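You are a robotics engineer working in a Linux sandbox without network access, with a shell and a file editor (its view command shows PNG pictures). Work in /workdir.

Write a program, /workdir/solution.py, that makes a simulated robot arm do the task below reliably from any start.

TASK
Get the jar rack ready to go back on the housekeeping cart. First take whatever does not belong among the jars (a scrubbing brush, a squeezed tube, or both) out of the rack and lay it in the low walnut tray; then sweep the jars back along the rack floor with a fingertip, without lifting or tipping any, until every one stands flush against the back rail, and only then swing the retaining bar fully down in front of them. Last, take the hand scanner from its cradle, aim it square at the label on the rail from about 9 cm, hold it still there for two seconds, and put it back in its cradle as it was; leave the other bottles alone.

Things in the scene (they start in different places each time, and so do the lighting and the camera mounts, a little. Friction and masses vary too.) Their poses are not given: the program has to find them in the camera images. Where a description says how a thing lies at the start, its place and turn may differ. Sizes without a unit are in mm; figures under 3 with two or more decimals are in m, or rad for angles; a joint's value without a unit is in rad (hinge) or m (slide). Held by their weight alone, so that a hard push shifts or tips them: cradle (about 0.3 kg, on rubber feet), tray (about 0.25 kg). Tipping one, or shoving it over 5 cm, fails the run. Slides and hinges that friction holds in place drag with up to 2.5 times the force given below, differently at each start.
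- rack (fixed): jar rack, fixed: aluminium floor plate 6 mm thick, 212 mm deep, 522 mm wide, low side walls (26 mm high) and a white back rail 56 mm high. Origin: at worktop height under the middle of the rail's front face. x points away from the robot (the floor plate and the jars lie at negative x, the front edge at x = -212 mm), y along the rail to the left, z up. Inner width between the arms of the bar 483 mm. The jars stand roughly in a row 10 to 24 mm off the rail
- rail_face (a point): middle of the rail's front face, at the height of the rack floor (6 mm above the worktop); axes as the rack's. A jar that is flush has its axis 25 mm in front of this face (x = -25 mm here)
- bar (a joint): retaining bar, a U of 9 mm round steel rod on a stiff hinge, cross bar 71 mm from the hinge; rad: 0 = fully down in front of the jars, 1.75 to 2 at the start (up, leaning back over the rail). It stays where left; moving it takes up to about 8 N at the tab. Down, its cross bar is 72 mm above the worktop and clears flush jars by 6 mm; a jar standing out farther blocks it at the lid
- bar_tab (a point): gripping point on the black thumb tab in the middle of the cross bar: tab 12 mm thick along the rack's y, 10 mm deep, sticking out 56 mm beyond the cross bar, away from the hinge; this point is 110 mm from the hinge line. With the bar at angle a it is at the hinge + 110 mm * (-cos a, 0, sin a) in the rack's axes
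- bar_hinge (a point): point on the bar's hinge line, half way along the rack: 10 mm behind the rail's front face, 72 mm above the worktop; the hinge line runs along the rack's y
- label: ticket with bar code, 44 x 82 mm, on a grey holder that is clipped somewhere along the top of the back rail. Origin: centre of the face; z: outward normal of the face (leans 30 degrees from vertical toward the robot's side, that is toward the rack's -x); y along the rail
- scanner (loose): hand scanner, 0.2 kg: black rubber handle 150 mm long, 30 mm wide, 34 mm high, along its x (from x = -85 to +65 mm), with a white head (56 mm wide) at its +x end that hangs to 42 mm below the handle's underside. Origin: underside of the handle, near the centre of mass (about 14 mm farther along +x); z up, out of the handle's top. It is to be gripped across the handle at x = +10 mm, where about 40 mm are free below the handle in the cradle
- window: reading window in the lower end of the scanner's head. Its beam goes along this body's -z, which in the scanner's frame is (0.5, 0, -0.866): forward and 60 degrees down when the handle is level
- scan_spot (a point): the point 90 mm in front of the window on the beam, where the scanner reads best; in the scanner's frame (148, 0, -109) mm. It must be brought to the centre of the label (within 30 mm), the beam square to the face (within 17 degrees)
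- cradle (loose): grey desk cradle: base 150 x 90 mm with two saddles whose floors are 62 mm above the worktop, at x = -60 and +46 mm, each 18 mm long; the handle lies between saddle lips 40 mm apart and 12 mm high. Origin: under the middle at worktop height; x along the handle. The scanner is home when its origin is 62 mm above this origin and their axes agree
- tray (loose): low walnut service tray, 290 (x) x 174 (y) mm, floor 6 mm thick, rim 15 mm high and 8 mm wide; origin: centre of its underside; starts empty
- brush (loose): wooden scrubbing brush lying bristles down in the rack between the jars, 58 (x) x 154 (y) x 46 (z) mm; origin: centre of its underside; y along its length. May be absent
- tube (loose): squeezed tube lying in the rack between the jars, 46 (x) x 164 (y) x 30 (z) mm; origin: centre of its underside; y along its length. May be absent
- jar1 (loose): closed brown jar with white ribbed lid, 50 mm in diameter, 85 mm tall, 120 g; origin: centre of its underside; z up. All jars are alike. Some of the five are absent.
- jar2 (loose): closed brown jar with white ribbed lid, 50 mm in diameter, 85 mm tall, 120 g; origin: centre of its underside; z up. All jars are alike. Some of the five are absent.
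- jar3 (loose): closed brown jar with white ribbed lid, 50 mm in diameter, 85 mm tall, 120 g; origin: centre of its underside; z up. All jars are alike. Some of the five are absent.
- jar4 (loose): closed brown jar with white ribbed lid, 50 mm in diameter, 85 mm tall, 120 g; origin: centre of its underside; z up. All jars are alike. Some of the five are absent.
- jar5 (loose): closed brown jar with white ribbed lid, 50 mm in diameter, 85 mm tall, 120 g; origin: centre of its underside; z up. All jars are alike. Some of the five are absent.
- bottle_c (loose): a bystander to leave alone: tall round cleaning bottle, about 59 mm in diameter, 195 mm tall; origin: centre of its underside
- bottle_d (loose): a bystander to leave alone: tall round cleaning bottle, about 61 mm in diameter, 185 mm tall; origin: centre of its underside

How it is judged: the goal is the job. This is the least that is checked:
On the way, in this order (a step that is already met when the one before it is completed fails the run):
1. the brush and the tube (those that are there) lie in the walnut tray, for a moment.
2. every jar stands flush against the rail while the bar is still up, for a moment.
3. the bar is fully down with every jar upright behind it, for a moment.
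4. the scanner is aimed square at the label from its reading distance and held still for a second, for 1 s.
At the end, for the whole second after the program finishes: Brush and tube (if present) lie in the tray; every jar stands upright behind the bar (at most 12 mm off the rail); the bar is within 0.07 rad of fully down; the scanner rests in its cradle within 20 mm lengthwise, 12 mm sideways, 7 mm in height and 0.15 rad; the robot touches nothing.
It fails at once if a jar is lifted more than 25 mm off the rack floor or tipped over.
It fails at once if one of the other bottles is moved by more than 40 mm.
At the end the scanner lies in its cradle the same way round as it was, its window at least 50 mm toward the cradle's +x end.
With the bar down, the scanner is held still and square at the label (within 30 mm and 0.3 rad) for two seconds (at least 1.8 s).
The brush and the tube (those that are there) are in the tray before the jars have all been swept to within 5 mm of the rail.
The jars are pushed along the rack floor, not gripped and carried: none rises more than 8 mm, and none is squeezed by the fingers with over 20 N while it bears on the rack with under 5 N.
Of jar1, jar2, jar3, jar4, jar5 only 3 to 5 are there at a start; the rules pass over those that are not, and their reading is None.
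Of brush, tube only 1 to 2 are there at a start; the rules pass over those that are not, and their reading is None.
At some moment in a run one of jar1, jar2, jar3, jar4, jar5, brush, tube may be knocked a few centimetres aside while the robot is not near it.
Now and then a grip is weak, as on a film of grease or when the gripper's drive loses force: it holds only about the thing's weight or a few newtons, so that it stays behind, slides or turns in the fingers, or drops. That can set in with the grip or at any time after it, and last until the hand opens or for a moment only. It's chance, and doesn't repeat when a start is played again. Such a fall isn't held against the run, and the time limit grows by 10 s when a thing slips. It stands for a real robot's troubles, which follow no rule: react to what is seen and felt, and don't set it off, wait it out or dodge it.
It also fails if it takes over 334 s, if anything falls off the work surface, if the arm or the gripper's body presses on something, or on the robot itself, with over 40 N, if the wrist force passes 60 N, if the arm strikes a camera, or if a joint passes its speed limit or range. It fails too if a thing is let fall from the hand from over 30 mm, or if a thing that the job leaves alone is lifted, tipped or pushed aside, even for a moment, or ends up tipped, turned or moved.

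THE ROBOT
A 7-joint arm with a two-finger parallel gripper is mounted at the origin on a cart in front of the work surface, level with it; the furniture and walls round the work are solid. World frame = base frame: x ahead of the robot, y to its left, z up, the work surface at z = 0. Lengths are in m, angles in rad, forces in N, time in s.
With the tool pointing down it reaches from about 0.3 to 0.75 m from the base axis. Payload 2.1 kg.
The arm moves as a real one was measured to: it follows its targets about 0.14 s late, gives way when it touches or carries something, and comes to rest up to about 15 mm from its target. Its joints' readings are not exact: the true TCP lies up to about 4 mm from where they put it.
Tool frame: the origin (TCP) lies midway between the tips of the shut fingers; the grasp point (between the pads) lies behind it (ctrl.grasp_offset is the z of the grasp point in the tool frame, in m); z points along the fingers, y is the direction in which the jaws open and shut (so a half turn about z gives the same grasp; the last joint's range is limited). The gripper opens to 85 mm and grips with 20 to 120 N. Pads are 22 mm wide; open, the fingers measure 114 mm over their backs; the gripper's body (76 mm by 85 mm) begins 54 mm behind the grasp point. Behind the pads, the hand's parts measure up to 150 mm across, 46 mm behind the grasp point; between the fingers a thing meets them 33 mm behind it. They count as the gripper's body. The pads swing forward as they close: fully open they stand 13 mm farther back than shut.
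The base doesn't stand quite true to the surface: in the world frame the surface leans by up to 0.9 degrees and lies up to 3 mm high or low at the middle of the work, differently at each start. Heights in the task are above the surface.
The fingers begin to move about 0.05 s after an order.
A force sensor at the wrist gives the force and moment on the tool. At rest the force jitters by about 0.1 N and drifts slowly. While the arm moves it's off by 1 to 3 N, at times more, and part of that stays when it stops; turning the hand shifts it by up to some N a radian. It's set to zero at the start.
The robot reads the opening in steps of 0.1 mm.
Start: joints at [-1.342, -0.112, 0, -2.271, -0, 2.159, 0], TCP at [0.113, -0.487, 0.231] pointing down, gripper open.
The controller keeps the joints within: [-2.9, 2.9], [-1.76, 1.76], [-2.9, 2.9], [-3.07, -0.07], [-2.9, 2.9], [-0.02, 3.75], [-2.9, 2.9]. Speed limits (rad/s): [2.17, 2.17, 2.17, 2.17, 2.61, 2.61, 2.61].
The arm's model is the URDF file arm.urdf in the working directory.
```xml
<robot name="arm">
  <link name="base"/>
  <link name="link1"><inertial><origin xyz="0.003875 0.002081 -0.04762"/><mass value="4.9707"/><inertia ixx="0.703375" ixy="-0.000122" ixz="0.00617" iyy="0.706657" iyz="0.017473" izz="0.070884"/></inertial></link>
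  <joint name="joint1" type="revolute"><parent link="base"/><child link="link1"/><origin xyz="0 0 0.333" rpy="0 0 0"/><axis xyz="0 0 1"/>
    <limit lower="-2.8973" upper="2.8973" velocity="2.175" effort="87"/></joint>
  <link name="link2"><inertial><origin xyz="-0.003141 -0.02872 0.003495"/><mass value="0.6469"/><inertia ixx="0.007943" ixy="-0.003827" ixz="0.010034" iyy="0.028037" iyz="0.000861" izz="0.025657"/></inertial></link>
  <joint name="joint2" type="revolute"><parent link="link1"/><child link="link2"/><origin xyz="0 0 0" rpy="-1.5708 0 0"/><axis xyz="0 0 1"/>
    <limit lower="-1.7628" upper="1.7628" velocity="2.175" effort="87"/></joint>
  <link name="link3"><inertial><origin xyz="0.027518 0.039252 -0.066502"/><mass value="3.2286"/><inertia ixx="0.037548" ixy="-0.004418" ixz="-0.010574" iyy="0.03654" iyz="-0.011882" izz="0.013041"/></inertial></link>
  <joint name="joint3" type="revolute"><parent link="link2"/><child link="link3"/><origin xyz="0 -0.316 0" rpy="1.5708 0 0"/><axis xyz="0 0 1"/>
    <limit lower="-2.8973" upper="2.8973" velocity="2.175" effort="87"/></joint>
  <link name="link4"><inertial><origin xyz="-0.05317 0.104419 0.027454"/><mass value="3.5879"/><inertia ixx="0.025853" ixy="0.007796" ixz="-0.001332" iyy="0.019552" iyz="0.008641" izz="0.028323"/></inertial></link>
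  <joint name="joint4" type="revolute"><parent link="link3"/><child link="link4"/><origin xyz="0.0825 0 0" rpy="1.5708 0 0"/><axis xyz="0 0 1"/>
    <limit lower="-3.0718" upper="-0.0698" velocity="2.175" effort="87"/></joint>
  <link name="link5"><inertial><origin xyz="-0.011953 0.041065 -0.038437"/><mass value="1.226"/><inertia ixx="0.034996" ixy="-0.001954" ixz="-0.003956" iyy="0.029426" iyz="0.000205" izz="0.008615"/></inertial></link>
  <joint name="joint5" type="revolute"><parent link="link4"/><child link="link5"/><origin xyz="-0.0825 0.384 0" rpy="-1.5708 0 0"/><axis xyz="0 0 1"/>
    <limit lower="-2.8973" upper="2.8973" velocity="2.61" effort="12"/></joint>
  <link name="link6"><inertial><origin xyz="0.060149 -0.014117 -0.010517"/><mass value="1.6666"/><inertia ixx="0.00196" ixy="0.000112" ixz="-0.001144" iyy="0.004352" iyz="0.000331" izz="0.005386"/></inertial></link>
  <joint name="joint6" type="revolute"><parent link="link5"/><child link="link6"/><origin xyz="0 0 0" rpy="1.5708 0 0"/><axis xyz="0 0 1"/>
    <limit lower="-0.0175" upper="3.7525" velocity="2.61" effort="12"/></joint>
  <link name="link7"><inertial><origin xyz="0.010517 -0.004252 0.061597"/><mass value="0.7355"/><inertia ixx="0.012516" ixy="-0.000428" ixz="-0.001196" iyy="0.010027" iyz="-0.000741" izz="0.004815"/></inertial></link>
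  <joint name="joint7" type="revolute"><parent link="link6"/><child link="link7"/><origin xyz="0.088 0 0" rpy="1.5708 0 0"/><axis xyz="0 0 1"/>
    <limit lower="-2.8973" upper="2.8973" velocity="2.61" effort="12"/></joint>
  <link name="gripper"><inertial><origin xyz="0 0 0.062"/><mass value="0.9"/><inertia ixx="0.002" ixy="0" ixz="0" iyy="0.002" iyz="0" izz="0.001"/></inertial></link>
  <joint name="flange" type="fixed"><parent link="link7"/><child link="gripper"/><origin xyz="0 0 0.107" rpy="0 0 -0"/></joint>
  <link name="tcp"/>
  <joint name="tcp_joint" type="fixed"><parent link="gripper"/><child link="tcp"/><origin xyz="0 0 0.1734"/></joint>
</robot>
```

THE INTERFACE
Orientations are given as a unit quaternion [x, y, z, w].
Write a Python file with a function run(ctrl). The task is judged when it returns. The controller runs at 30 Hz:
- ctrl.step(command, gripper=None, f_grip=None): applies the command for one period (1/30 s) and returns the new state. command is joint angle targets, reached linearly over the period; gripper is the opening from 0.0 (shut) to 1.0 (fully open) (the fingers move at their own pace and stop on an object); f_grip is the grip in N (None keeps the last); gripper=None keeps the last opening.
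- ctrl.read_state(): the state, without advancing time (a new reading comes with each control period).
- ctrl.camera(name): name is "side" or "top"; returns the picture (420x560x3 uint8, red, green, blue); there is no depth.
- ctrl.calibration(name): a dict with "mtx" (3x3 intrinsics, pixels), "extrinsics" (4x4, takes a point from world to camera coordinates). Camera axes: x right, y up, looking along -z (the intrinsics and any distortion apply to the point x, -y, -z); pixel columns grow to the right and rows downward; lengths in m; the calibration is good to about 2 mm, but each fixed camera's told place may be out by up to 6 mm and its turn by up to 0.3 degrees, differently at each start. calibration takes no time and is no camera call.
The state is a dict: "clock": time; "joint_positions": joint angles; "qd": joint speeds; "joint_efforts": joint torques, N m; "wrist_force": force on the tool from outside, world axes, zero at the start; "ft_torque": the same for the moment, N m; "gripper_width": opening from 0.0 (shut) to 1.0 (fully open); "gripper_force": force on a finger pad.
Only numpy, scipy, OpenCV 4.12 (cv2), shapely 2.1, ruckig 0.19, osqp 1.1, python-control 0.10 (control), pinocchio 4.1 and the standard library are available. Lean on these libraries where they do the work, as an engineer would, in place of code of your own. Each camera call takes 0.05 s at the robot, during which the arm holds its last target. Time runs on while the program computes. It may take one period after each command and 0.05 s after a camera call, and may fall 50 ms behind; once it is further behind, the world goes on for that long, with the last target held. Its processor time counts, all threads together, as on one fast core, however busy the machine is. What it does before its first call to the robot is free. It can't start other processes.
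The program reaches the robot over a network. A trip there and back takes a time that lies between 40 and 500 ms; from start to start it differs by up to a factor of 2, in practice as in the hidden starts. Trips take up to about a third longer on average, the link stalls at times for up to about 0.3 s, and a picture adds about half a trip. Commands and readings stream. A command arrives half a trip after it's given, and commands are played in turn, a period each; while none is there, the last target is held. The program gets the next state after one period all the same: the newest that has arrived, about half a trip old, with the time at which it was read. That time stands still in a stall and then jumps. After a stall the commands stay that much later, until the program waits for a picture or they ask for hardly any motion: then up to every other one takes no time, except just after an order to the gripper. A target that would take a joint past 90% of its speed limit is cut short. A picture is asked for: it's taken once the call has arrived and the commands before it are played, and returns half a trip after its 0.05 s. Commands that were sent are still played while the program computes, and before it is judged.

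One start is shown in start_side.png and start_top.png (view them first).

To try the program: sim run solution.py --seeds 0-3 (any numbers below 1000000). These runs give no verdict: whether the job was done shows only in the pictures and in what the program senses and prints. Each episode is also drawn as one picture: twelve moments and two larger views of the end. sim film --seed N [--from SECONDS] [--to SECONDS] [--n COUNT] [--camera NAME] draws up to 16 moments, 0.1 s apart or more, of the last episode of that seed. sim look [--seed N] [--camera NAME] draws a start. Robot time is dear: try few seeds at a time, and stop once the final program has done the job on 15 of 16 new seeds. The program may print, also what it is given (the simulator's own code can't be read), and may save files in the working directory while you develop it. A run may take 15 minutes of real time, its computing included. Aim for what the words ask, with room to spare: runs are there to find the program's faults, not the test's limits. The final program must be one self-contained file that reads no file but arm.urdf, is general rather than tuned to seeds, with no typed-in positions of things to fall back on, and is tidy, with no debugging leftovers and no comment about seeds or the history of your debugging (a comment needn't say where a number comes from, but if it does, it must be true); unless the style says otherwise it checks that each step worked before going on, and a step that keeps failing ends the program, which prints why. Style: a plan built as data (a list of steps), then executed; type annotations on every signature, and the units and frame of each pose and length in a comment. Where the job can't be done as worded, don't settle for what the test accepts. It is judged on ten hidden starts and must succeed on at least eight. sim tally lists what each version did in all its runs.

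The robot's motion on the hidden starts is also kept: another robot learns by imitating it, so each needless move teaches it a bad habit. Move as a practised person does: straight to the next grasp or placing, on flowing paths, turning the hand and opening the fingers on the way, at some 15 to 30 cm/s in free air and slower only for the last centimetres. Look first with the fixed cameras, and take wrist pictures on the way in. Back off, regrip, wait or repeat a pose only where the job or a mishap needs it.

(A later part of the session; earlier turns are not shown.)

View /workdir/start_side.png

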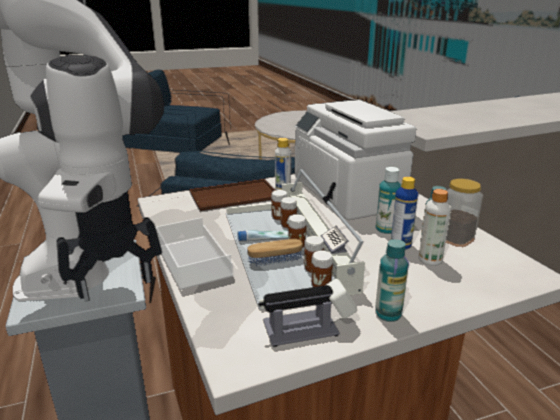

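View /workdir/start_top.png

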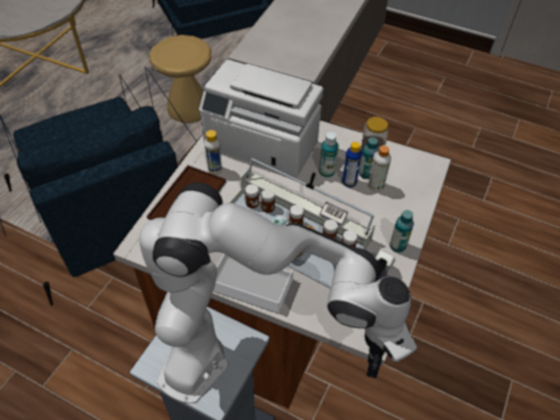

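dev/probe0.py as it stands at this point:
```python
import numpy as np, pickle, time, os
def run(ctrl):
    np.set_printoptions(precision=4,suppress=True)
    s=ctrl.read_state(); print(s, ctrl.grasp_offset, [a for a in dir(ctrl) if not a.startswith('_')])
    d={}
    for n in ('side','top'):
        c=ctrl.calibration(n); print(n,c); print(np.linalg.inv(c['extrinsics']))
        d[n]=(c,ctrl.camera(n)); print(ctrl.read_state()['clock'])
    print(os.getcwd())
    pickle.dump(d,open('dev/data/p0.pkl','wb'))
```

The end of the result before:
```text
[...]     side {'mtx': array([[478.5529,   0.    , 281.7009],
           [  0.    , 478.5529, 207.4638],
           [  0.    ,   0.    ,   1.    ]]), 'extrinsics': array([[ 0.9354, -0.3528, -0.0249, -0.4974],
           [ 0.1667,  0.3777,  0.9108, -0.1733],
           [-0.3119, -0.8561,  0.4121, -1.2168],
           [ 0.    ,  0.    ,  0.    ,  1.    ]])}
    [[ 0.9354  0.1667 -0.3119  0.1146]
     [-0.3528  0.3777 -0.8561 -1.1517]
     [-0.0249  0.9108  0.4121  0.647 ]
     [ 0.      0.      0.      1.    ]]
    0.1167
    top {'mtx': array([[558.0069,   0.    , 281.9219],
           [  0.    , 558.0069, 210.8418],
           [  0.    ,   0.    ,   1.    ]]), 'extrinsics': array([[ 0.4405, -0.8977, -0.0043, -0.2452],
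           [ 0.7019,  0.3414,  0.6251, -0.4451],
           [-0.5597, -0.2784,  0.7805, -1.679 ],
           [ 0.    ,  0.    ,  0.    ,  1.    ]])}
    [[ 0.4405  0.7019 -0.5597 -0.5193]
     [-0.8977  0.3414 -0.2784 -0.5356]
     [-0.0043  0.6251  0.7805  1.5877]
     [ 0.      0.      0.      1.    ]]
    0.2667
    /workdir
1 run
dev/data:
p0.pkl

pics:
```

```bash
cd /workdir; cat > dev/util.py <<'E'
import numpy as np, cv2, pickle
np.set_printoptions(precision=4,suppress=True,linewidth=160)
F=np.diag([1,-1,-1,1.])
def P(c): return c['mtx']@(F@c['extrinsics'])[:3]
def back(c,uv,z):
    E=F@c['extrinsics']; C=-E[:3,:3].T@E[:3,3]; d=E[:3,:3].T@np.linalg.solve(c['mtx'],[uv[0],uv[1],1])
    return C+d*(z-C[2])/d[2]
def proj(c,X):
    h=np.c_[np.atleast_2d(X),np.ones(len(np.atleast_2d(X)))]@P(c).T; return h[:,:2]/h[:,2:]
def ortho(c,im,z,x0=0.1,x1=1.1,y0=-0.65,y1=0.65,res=0.0015):
    xs=np.arange(x1,x0,-res); ys=np.arange(y1,y0,-res)
    X,Y=np.meshgrid(xs,ys,indexing='ij'); uv=proj(c,np.c_[X.ravel(),Y.ravel(),np.full(X.size,z)]).reshape(*X.shape,2).astype('f4')
    o=cv2.remap(im,uv[...,0],uv[...,1],cv2.INTER_CUBIC)
    for x in np.arange(np.ceil(x0*10),x1*10)/10:
        r=int((x1-x)/res); cv2.line(o,(0,r),(2000,r),(255,0,0),1); cv2.putText(o,f'{x:.1f}',(0,r),0,.5,(255,255,0))
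    for y in np.arange(np.ceil(y0*10),y1*10)/10:
        r=int((y1-y)/res); cv2.line(o,(r,0),(r,2000),(255,0,0),1); cv2.putText(o,f'{y:.1f}',(r,12),0,.5,(255,255,0))
    return o
def save(f,im): cv2.imwrite(f,im[...,::-1])
E
cd dev; python -c "
from util import *
d=pickle.load(open('data/p0.pkl','rb'))
save('/tmp/o.png',np.hstack([ortho(*d[n],0) for n in d]))
"
```

View /tmp/o.png

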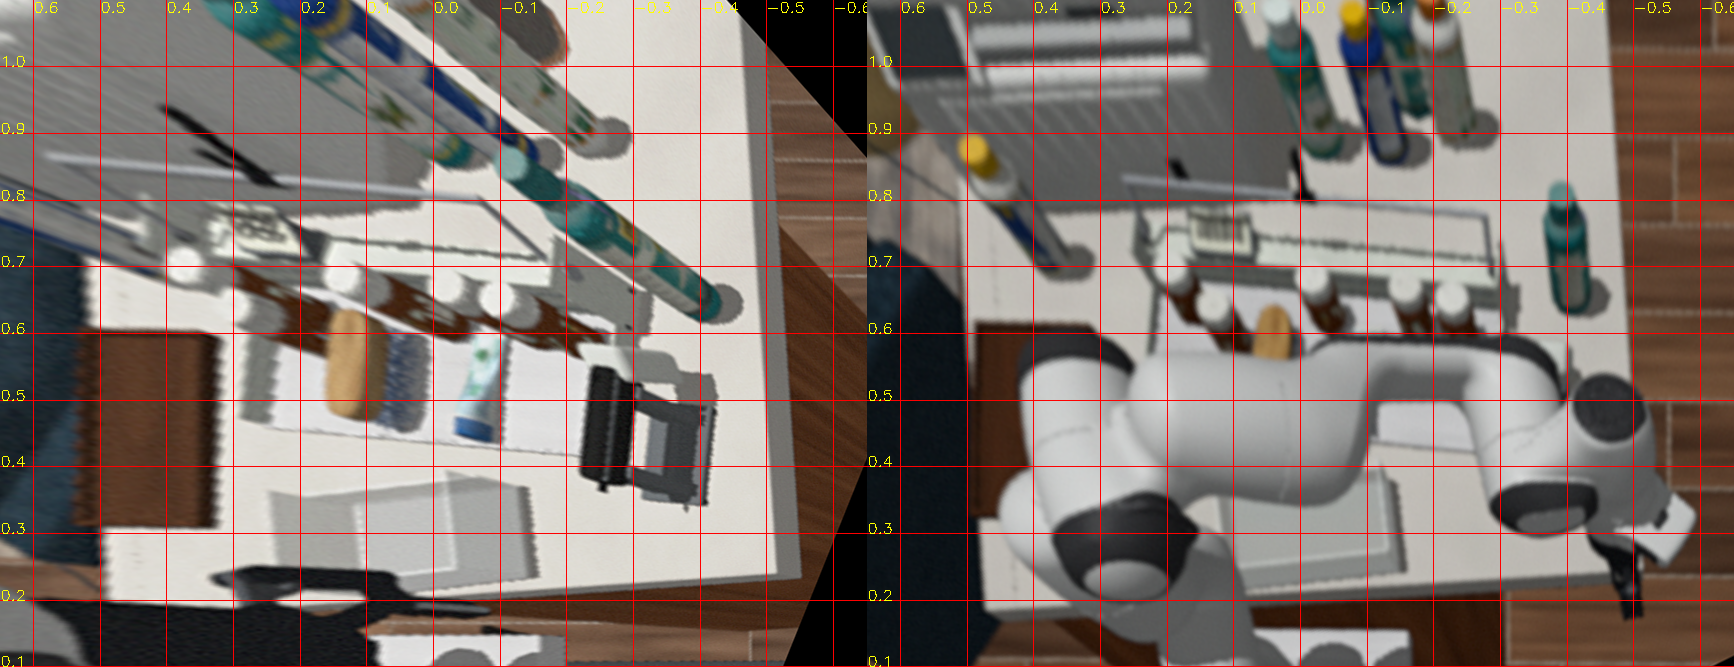

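```bash
cd /workdir; cat > dev/probe1.py <<'E'
import numpy as np, pickle, pinocchio as pin
from scipy.spatial.transform import Rotation as Rot, Slerp
M=pin.buildModelFromUrdf('arm.urdf'); D=M.createData(); T=M.getFrameId('tcp')
def fk(q):
    pin.framesForwardKinematics(M,D,q); return D.oMf[T].translation.copy(),D.oMf[T].rotation.copy()
def ik(p,R,q):
    q=q.copy()
    for i in range(6):
        p0,R0=fk(q); e=np.r_[p-p0,pin.log3(R@R0.T)]
        J=pin.computeFrameJacobian(M,D,q,T,pin.LOCAL_WORLD_ALIGNED)
        J=np.vstack([J,[0,0,1,0,0,0,0]]); q+=np.linalg.solve(J.T@J+1e-6*np.eye(7),J.T@np.r_[e,-q[2]])
    return q
def down(yaw,tilt=0): return (Rot.from_euler('z',yaw)*Rot.from_euler('y',-tilt)*Rot.from_euler('x',np.pi)).as_matrix()
def run(ctrl):
    s=ctrl.read_state(); q=s['joint_positions'].copy(); log=[]; pics=[]
    cal={n:ctrl.calibration(n) for n in ('side','top')}
    g=[1.0]
    def step(qq):
        s=ctrl.step(qq,g[0],40); log.append((qq.copy(),g[0],s)); return s
    def snap(tag):
        pics.append((tag,{n:ctrl.camera(n) for n in cal},ctrl.read_state()))
    def move(p,R,Tm,hold=0.8):
        nonlocal q
        p0,R0=fk(q); sl=Slerp([0,1],Rot.from_matrix([R0,R])); n=int(Tm*30)
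        for i in range(1,n+1):
            u=i/n; u=u**3*(10-15*u+6*u*u); q=ik(p0+(np.array(p)-p0)*u,sl(u).as_matrix(),q); step(q)
        for i in range(int(hold*30)): s=step(q)
        if hold: print(np.round(p,3),np.round((fk(s['joint_positions'])[0]-p)*1e3,1),np.round((s['joint_positions']-q)*1e3,1),s['wrist_force'].round(1))
    snap('start')
    move([.40,-.42,.25],down(0),2); 
    move([.62,-.33,.25],down(0),1.5)
    move([.30,-.24,.20],down(0),2)
    move([.30,-.24,.03],down(0),1.5); snap('a')
    g[0]=0; move([.30,-.24,.03],down(0),.2); snap('b')
    move([.30,-.24,-.005],down(0),2); move([.30,-.24,-.012],down(0),1);
    move([.30,-.24,.2],down(0),1.5); g[0]=1
    for y in (-0.3,0.5,1.2,-1.1):
        move([.45,-.42,.2],down(y),1.6); snap('yaw')
    move([.5,.04,.2],down(0),2.5);move([.53,.04,.08],down(0),1); snap('over')
    move([.5,.04,.2],down(0),1,0);move([.46,.42,.15],down(0),2.5,0); move([.46,.42,.05],down(0),1); snap('tray')
    move([.46,.42,.2],down(0),1);  snap('tray2')
    pickle.dump((cal,pics,log),open('dev/data/p1.pkl','wb'))
E
sim run dev/probe1.py --seeds 0; ls pics
```

```text
seed 0: ran (44.65 s)
  peaks (forces smoothed over 0.04 s; joint_speed as a share of its limit): {'wrist_N': 12.19, 'joint_speed': 0.89}
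  printed:
    [ 0.4  -0.42  0.25] [-1.5  4.3 -2.6] [ -5.7 -15.6   8.9 -29.    0.   20.8  16.5] [-1.1 -0.5 -0.3]
    [ 0.62 -0.33  0.25] [-2.3  2.4 -3.2] [ -4.7 -14.7   6.5 -32.1   0.   21.5 -14.6] [-1.  -0.5 -0.1]
    [ 0.3  -0.24  0.2 ] [ 5.2  2.2 -3.2] [ 20.5  29.8  -9.6  21.    0.  -10.2  21.4] [-0.6 -0.2 -0.1]
    [ 0.3  -0.24  0.03] [-1.6  6.5  0.4] [ 20.5 -11.   -9.6 -11.4   0.   -5.5  21. ] [-1.  -0.7  0.3]
    [ 0.3  -0.24  0.03] [-1.6  6.4  0.4] [ 20.5 -11.   -9.6 -11.4   0.   -5.5  21. ] [-0.8 -0.5  0.1]
    [ 0.3   -0.24  -0.005] [-2.2  6.5  5.8] [ 20.5 -31.1  -9.6 -18.5   0.  -15.8  20.6] [-5.4  2.7 10.1]
    [ 0.3   -0.24  -0.012] [-2.2  6.5 12.8] [ 20.5 -57.1  -9.6 -22.9   0.  -37.4  20.5] [-5.6  3.  11. ]
    [ 0.3  -0.24  0.2 ] [ 3.8  3.4 -5.7] [20.5 12.2 -9.6 -6.2  0.  19.  20.6] [-1.1 -0.8 -0.1]
    [ 0.45 -0.42  0.2 ] [-0.3  4.7 -3. ] [ 15.1 -10.8  -9.6 -25.1   0.   20.4 -13.2] [-1.1 -0.2  0.1]
    [ 0.45 -0.42  0.2 ] [-0.3  4.7 -3. ] [ 15.  -10.8  -9.6 -25.1   0.   20.4  18.1] [-1.3 -1.1 -0.2]
    [ 0.45 -0.42  0.2 ] [-0.3  4.6 -3. ] [ 15.  -10.8  -9.6 -25.1   0.   20.4  18.1] [-1.1 -1.6 -0.2]
    [ 0.45 -0.42  0.2 ] [-0.3  4.6 -3. ] [ 15.  -10.8  -9.6 -25.1   0.   20.3 -13.6] [-0.4  0.5 -0.2]
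    [0.5  0.04 0.2 ] [-1.5  0.2 -4.4] [-10.5   9.6  11.4   1.5   0.   -3.1  15.1] [-1.2 -0.3  0.2]
    [0.53 0.04 0.08] [-3.2  1.1 -3. ] [-6.   0.9  7.9 -7.9  0.   4.9 15.6] [-1.2 -0.2 -0.2]
    [0.46 0.42 0.05] [ 0.3 -2.5 -4.7] [-11.9   9.8   7.9   4.2   0.   -3.2 -19.3] [-0.9 -0.4  0.2]
    [0.46 0.42 0.2 ] [ 2.9 -0.7 -1.7] [-11.9   2.4   7.9  -2.7   0.   11.1 -19.3] [-1.3 -0.4  0.1]
seed 0 drawn, picture: /workdir/pics/film_2_0.png
1 run
film_2_0.png
```

View /workdir/pics/film_2_0.png

```bash
cd /workdir/dev; cat > plot.py <<'E'
import cv2,numpy as np
def plot(f,t,panels,W=1800,H=220):
    out=[]
    cols=[(0,0,255),(0,160,0),(255,0,0),(0,160,200),(200,0,200),(200,160,0),(0,0,0)]
    for name,Y in panels:
        Y=np.asarray(Y,float).reshape(len(t),-1); im=np.full((H,W,3),255,'u1'); lo,hi=np.nanmin(Y),np.nanmax(Y); hi+=1e-9
        st=1 if t[-1]-t[0]<25 else 5
        for s in np.arange(np.ceil(t[0]/st)*st,t[-1],st):
            x=int((s-t[0])/(t[-1]-t[0])*W); cv2.line(im,(x,0),(x,H),(220,220,220)); cv2.putText(im,f'{s:.0f}',(x,H-3),0,.4,(0,0,0))
        y0=int(H-10-(0-lo)/(hi-lo)*(H-20)); cv2.line(im,(0,y0),(W,y0),(180,180,180))
        for k in range(Y.shape[1]):
            p=np.c_[(t-t[0])/(t[-1]-t[0])*W,H-10-(np.nan_to_num(Y[:,k])-lo)/(hi-lo)*(H-20)]
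            cv2.polylines(im,[(p*16).astype('i4')],False,cols[k%7],1,cv2.LINE_AA,4)
        cv2.putText(im,f'{name} [{lo:.3f},{hi:.3f}]',(5,14),0,.5,(0,0,0)); im[-1]=0; out.append(im)
    cv2.imwrite(f,np.vstack(out))
E
cd ..; python -c "
import sys; sys.path.insert(0,'dev')
from util import *; from plot import plot; from probe1 import fk
cal,pics,log=pickle.load(open('dev/data/p1.pkl','rb'))
qc=np.array([l[0] for l in log]); q=np.array([l[2]['joint_positions'] for l in log]); t=np.arange(len(q))/30
ck=np.array([l[2]['clock'] for l in log])
F_=np.array([l[2]['wrist_force'] for l in log])
pc=np.array([fk(x)[0] for x in qc]); p=np.array([fk(x)[0] for x in q])
for k in range(3,12): print(k,np.std((qc[:-k]-q[k:]),0), np.std(pc[:-k]-p[k:],0))
k=7; sh=np.r_[np.repeat(qc[:1],k,0),qc[:-k]]; ps=np.r_[np.repeat(pc[:1],k,0),pc[:-k]]
plot('/tmp/p.png',t,[('qc',qc),('err1-3',(q-sh)[:,:3]),('err4-7',(q-sh)[:,3:]),('perr',p-ps),('F',F_),('clock',ck-t),('w',[l[2]['gripper_width'] for l in log])])
ims=[]
for tag,im,s in pics:
    p,R=fk(s['joint_positions']); row=[]
    for n in im:
        uv=proj(cal[n],p-R[:,2]*.05)[0]; z=5
        c=cv2.warpAffine(im[n],np.array([[z,0,200-z*uv[0]],[0,z,200-z*uv[1]]]),(400,400),flags=cv2.INTER_CUBIC)
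        u=(proj(cal[n],p)[0]-uv)*z+200; cv2.circle(c,tuple(u.astype(int)),2,(255,0,0),-1); row.append(c)
    ims.append(np.vstack(row))
save('/tmp/g.png',np.vstack([np.hstack(ims[:5]),np.hstack(ims[5:10])]))
save('/tmp/t.png',np.hstack([cv2.resize(pics[-2][1][n][60:380,110:490],None,fx=2.6,fy=2.6,interpolation=cv2.INTER_CUBIC) for n in cal]))
"
```

View /tmp/p.png

View /tmp/g.png

View /tmp/t.png

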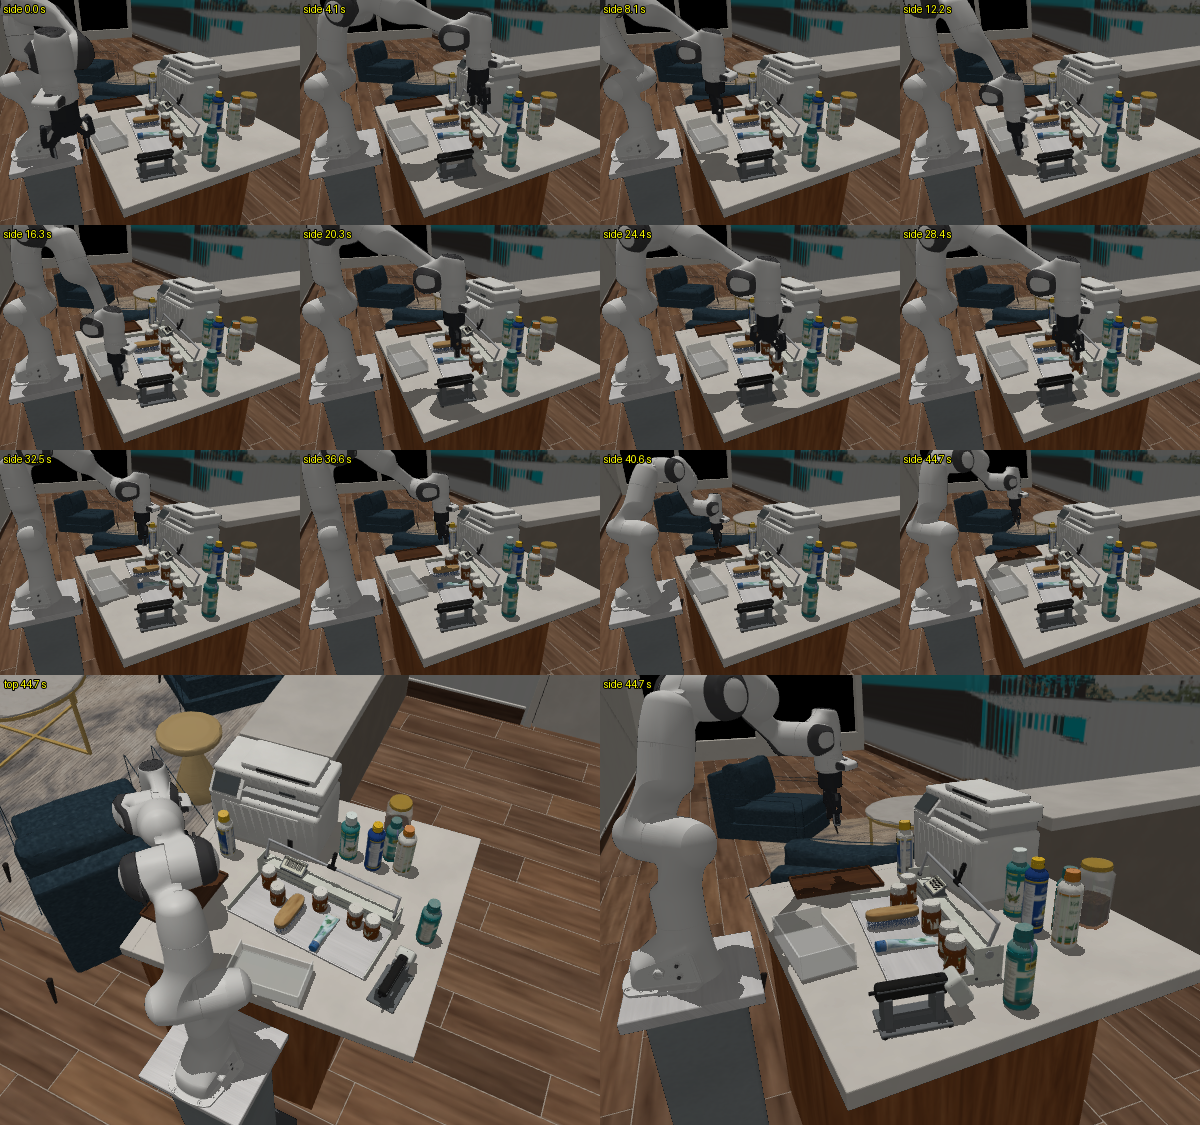

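```text
3 [0.0323 0.0547 0.0089 0.0566 0.     0.0332 0.1002] [0.0123 0.015  0.0109]
4 [0.028  0.0474 0.0089 0.0491 0.     0.0282 0.0896] [0.0101 0.0126 0.009 ]
5 [0.0239 0.0403 0.0089 0.0418 0.     0.0235 0.0792] [0.008  0.0104 0.0072]
6 [0.0201 0.0336 0.0089 0.0348 0.     0.0197 0.0695] [0.006  0.0083 0.0056]
7 [0.0169 0.0274 0.0089 0.0283 0.     0.0173 0.0607] [0.0044 0.0065 0.0044]
8 [0.0148 0.0224 0.0089 0.0228 0.     0.0168 0.0532] [0.0037 0.0053 0.0041]
9 [0.0141 0.0195 0.0089 0.0193 0.     0.0185 0.0478] [0.0043 0.0051 0.0049]
10 [0.0151 0.0197 0.0089 0.019  0.     0.0219 0.0453] [0.0059 0.0061 0.0063]
11 [0.0175 0.0229 0.0089 0.022  0.     0.0262 0.0461] [0.0079 0.0078 0.0081]
```

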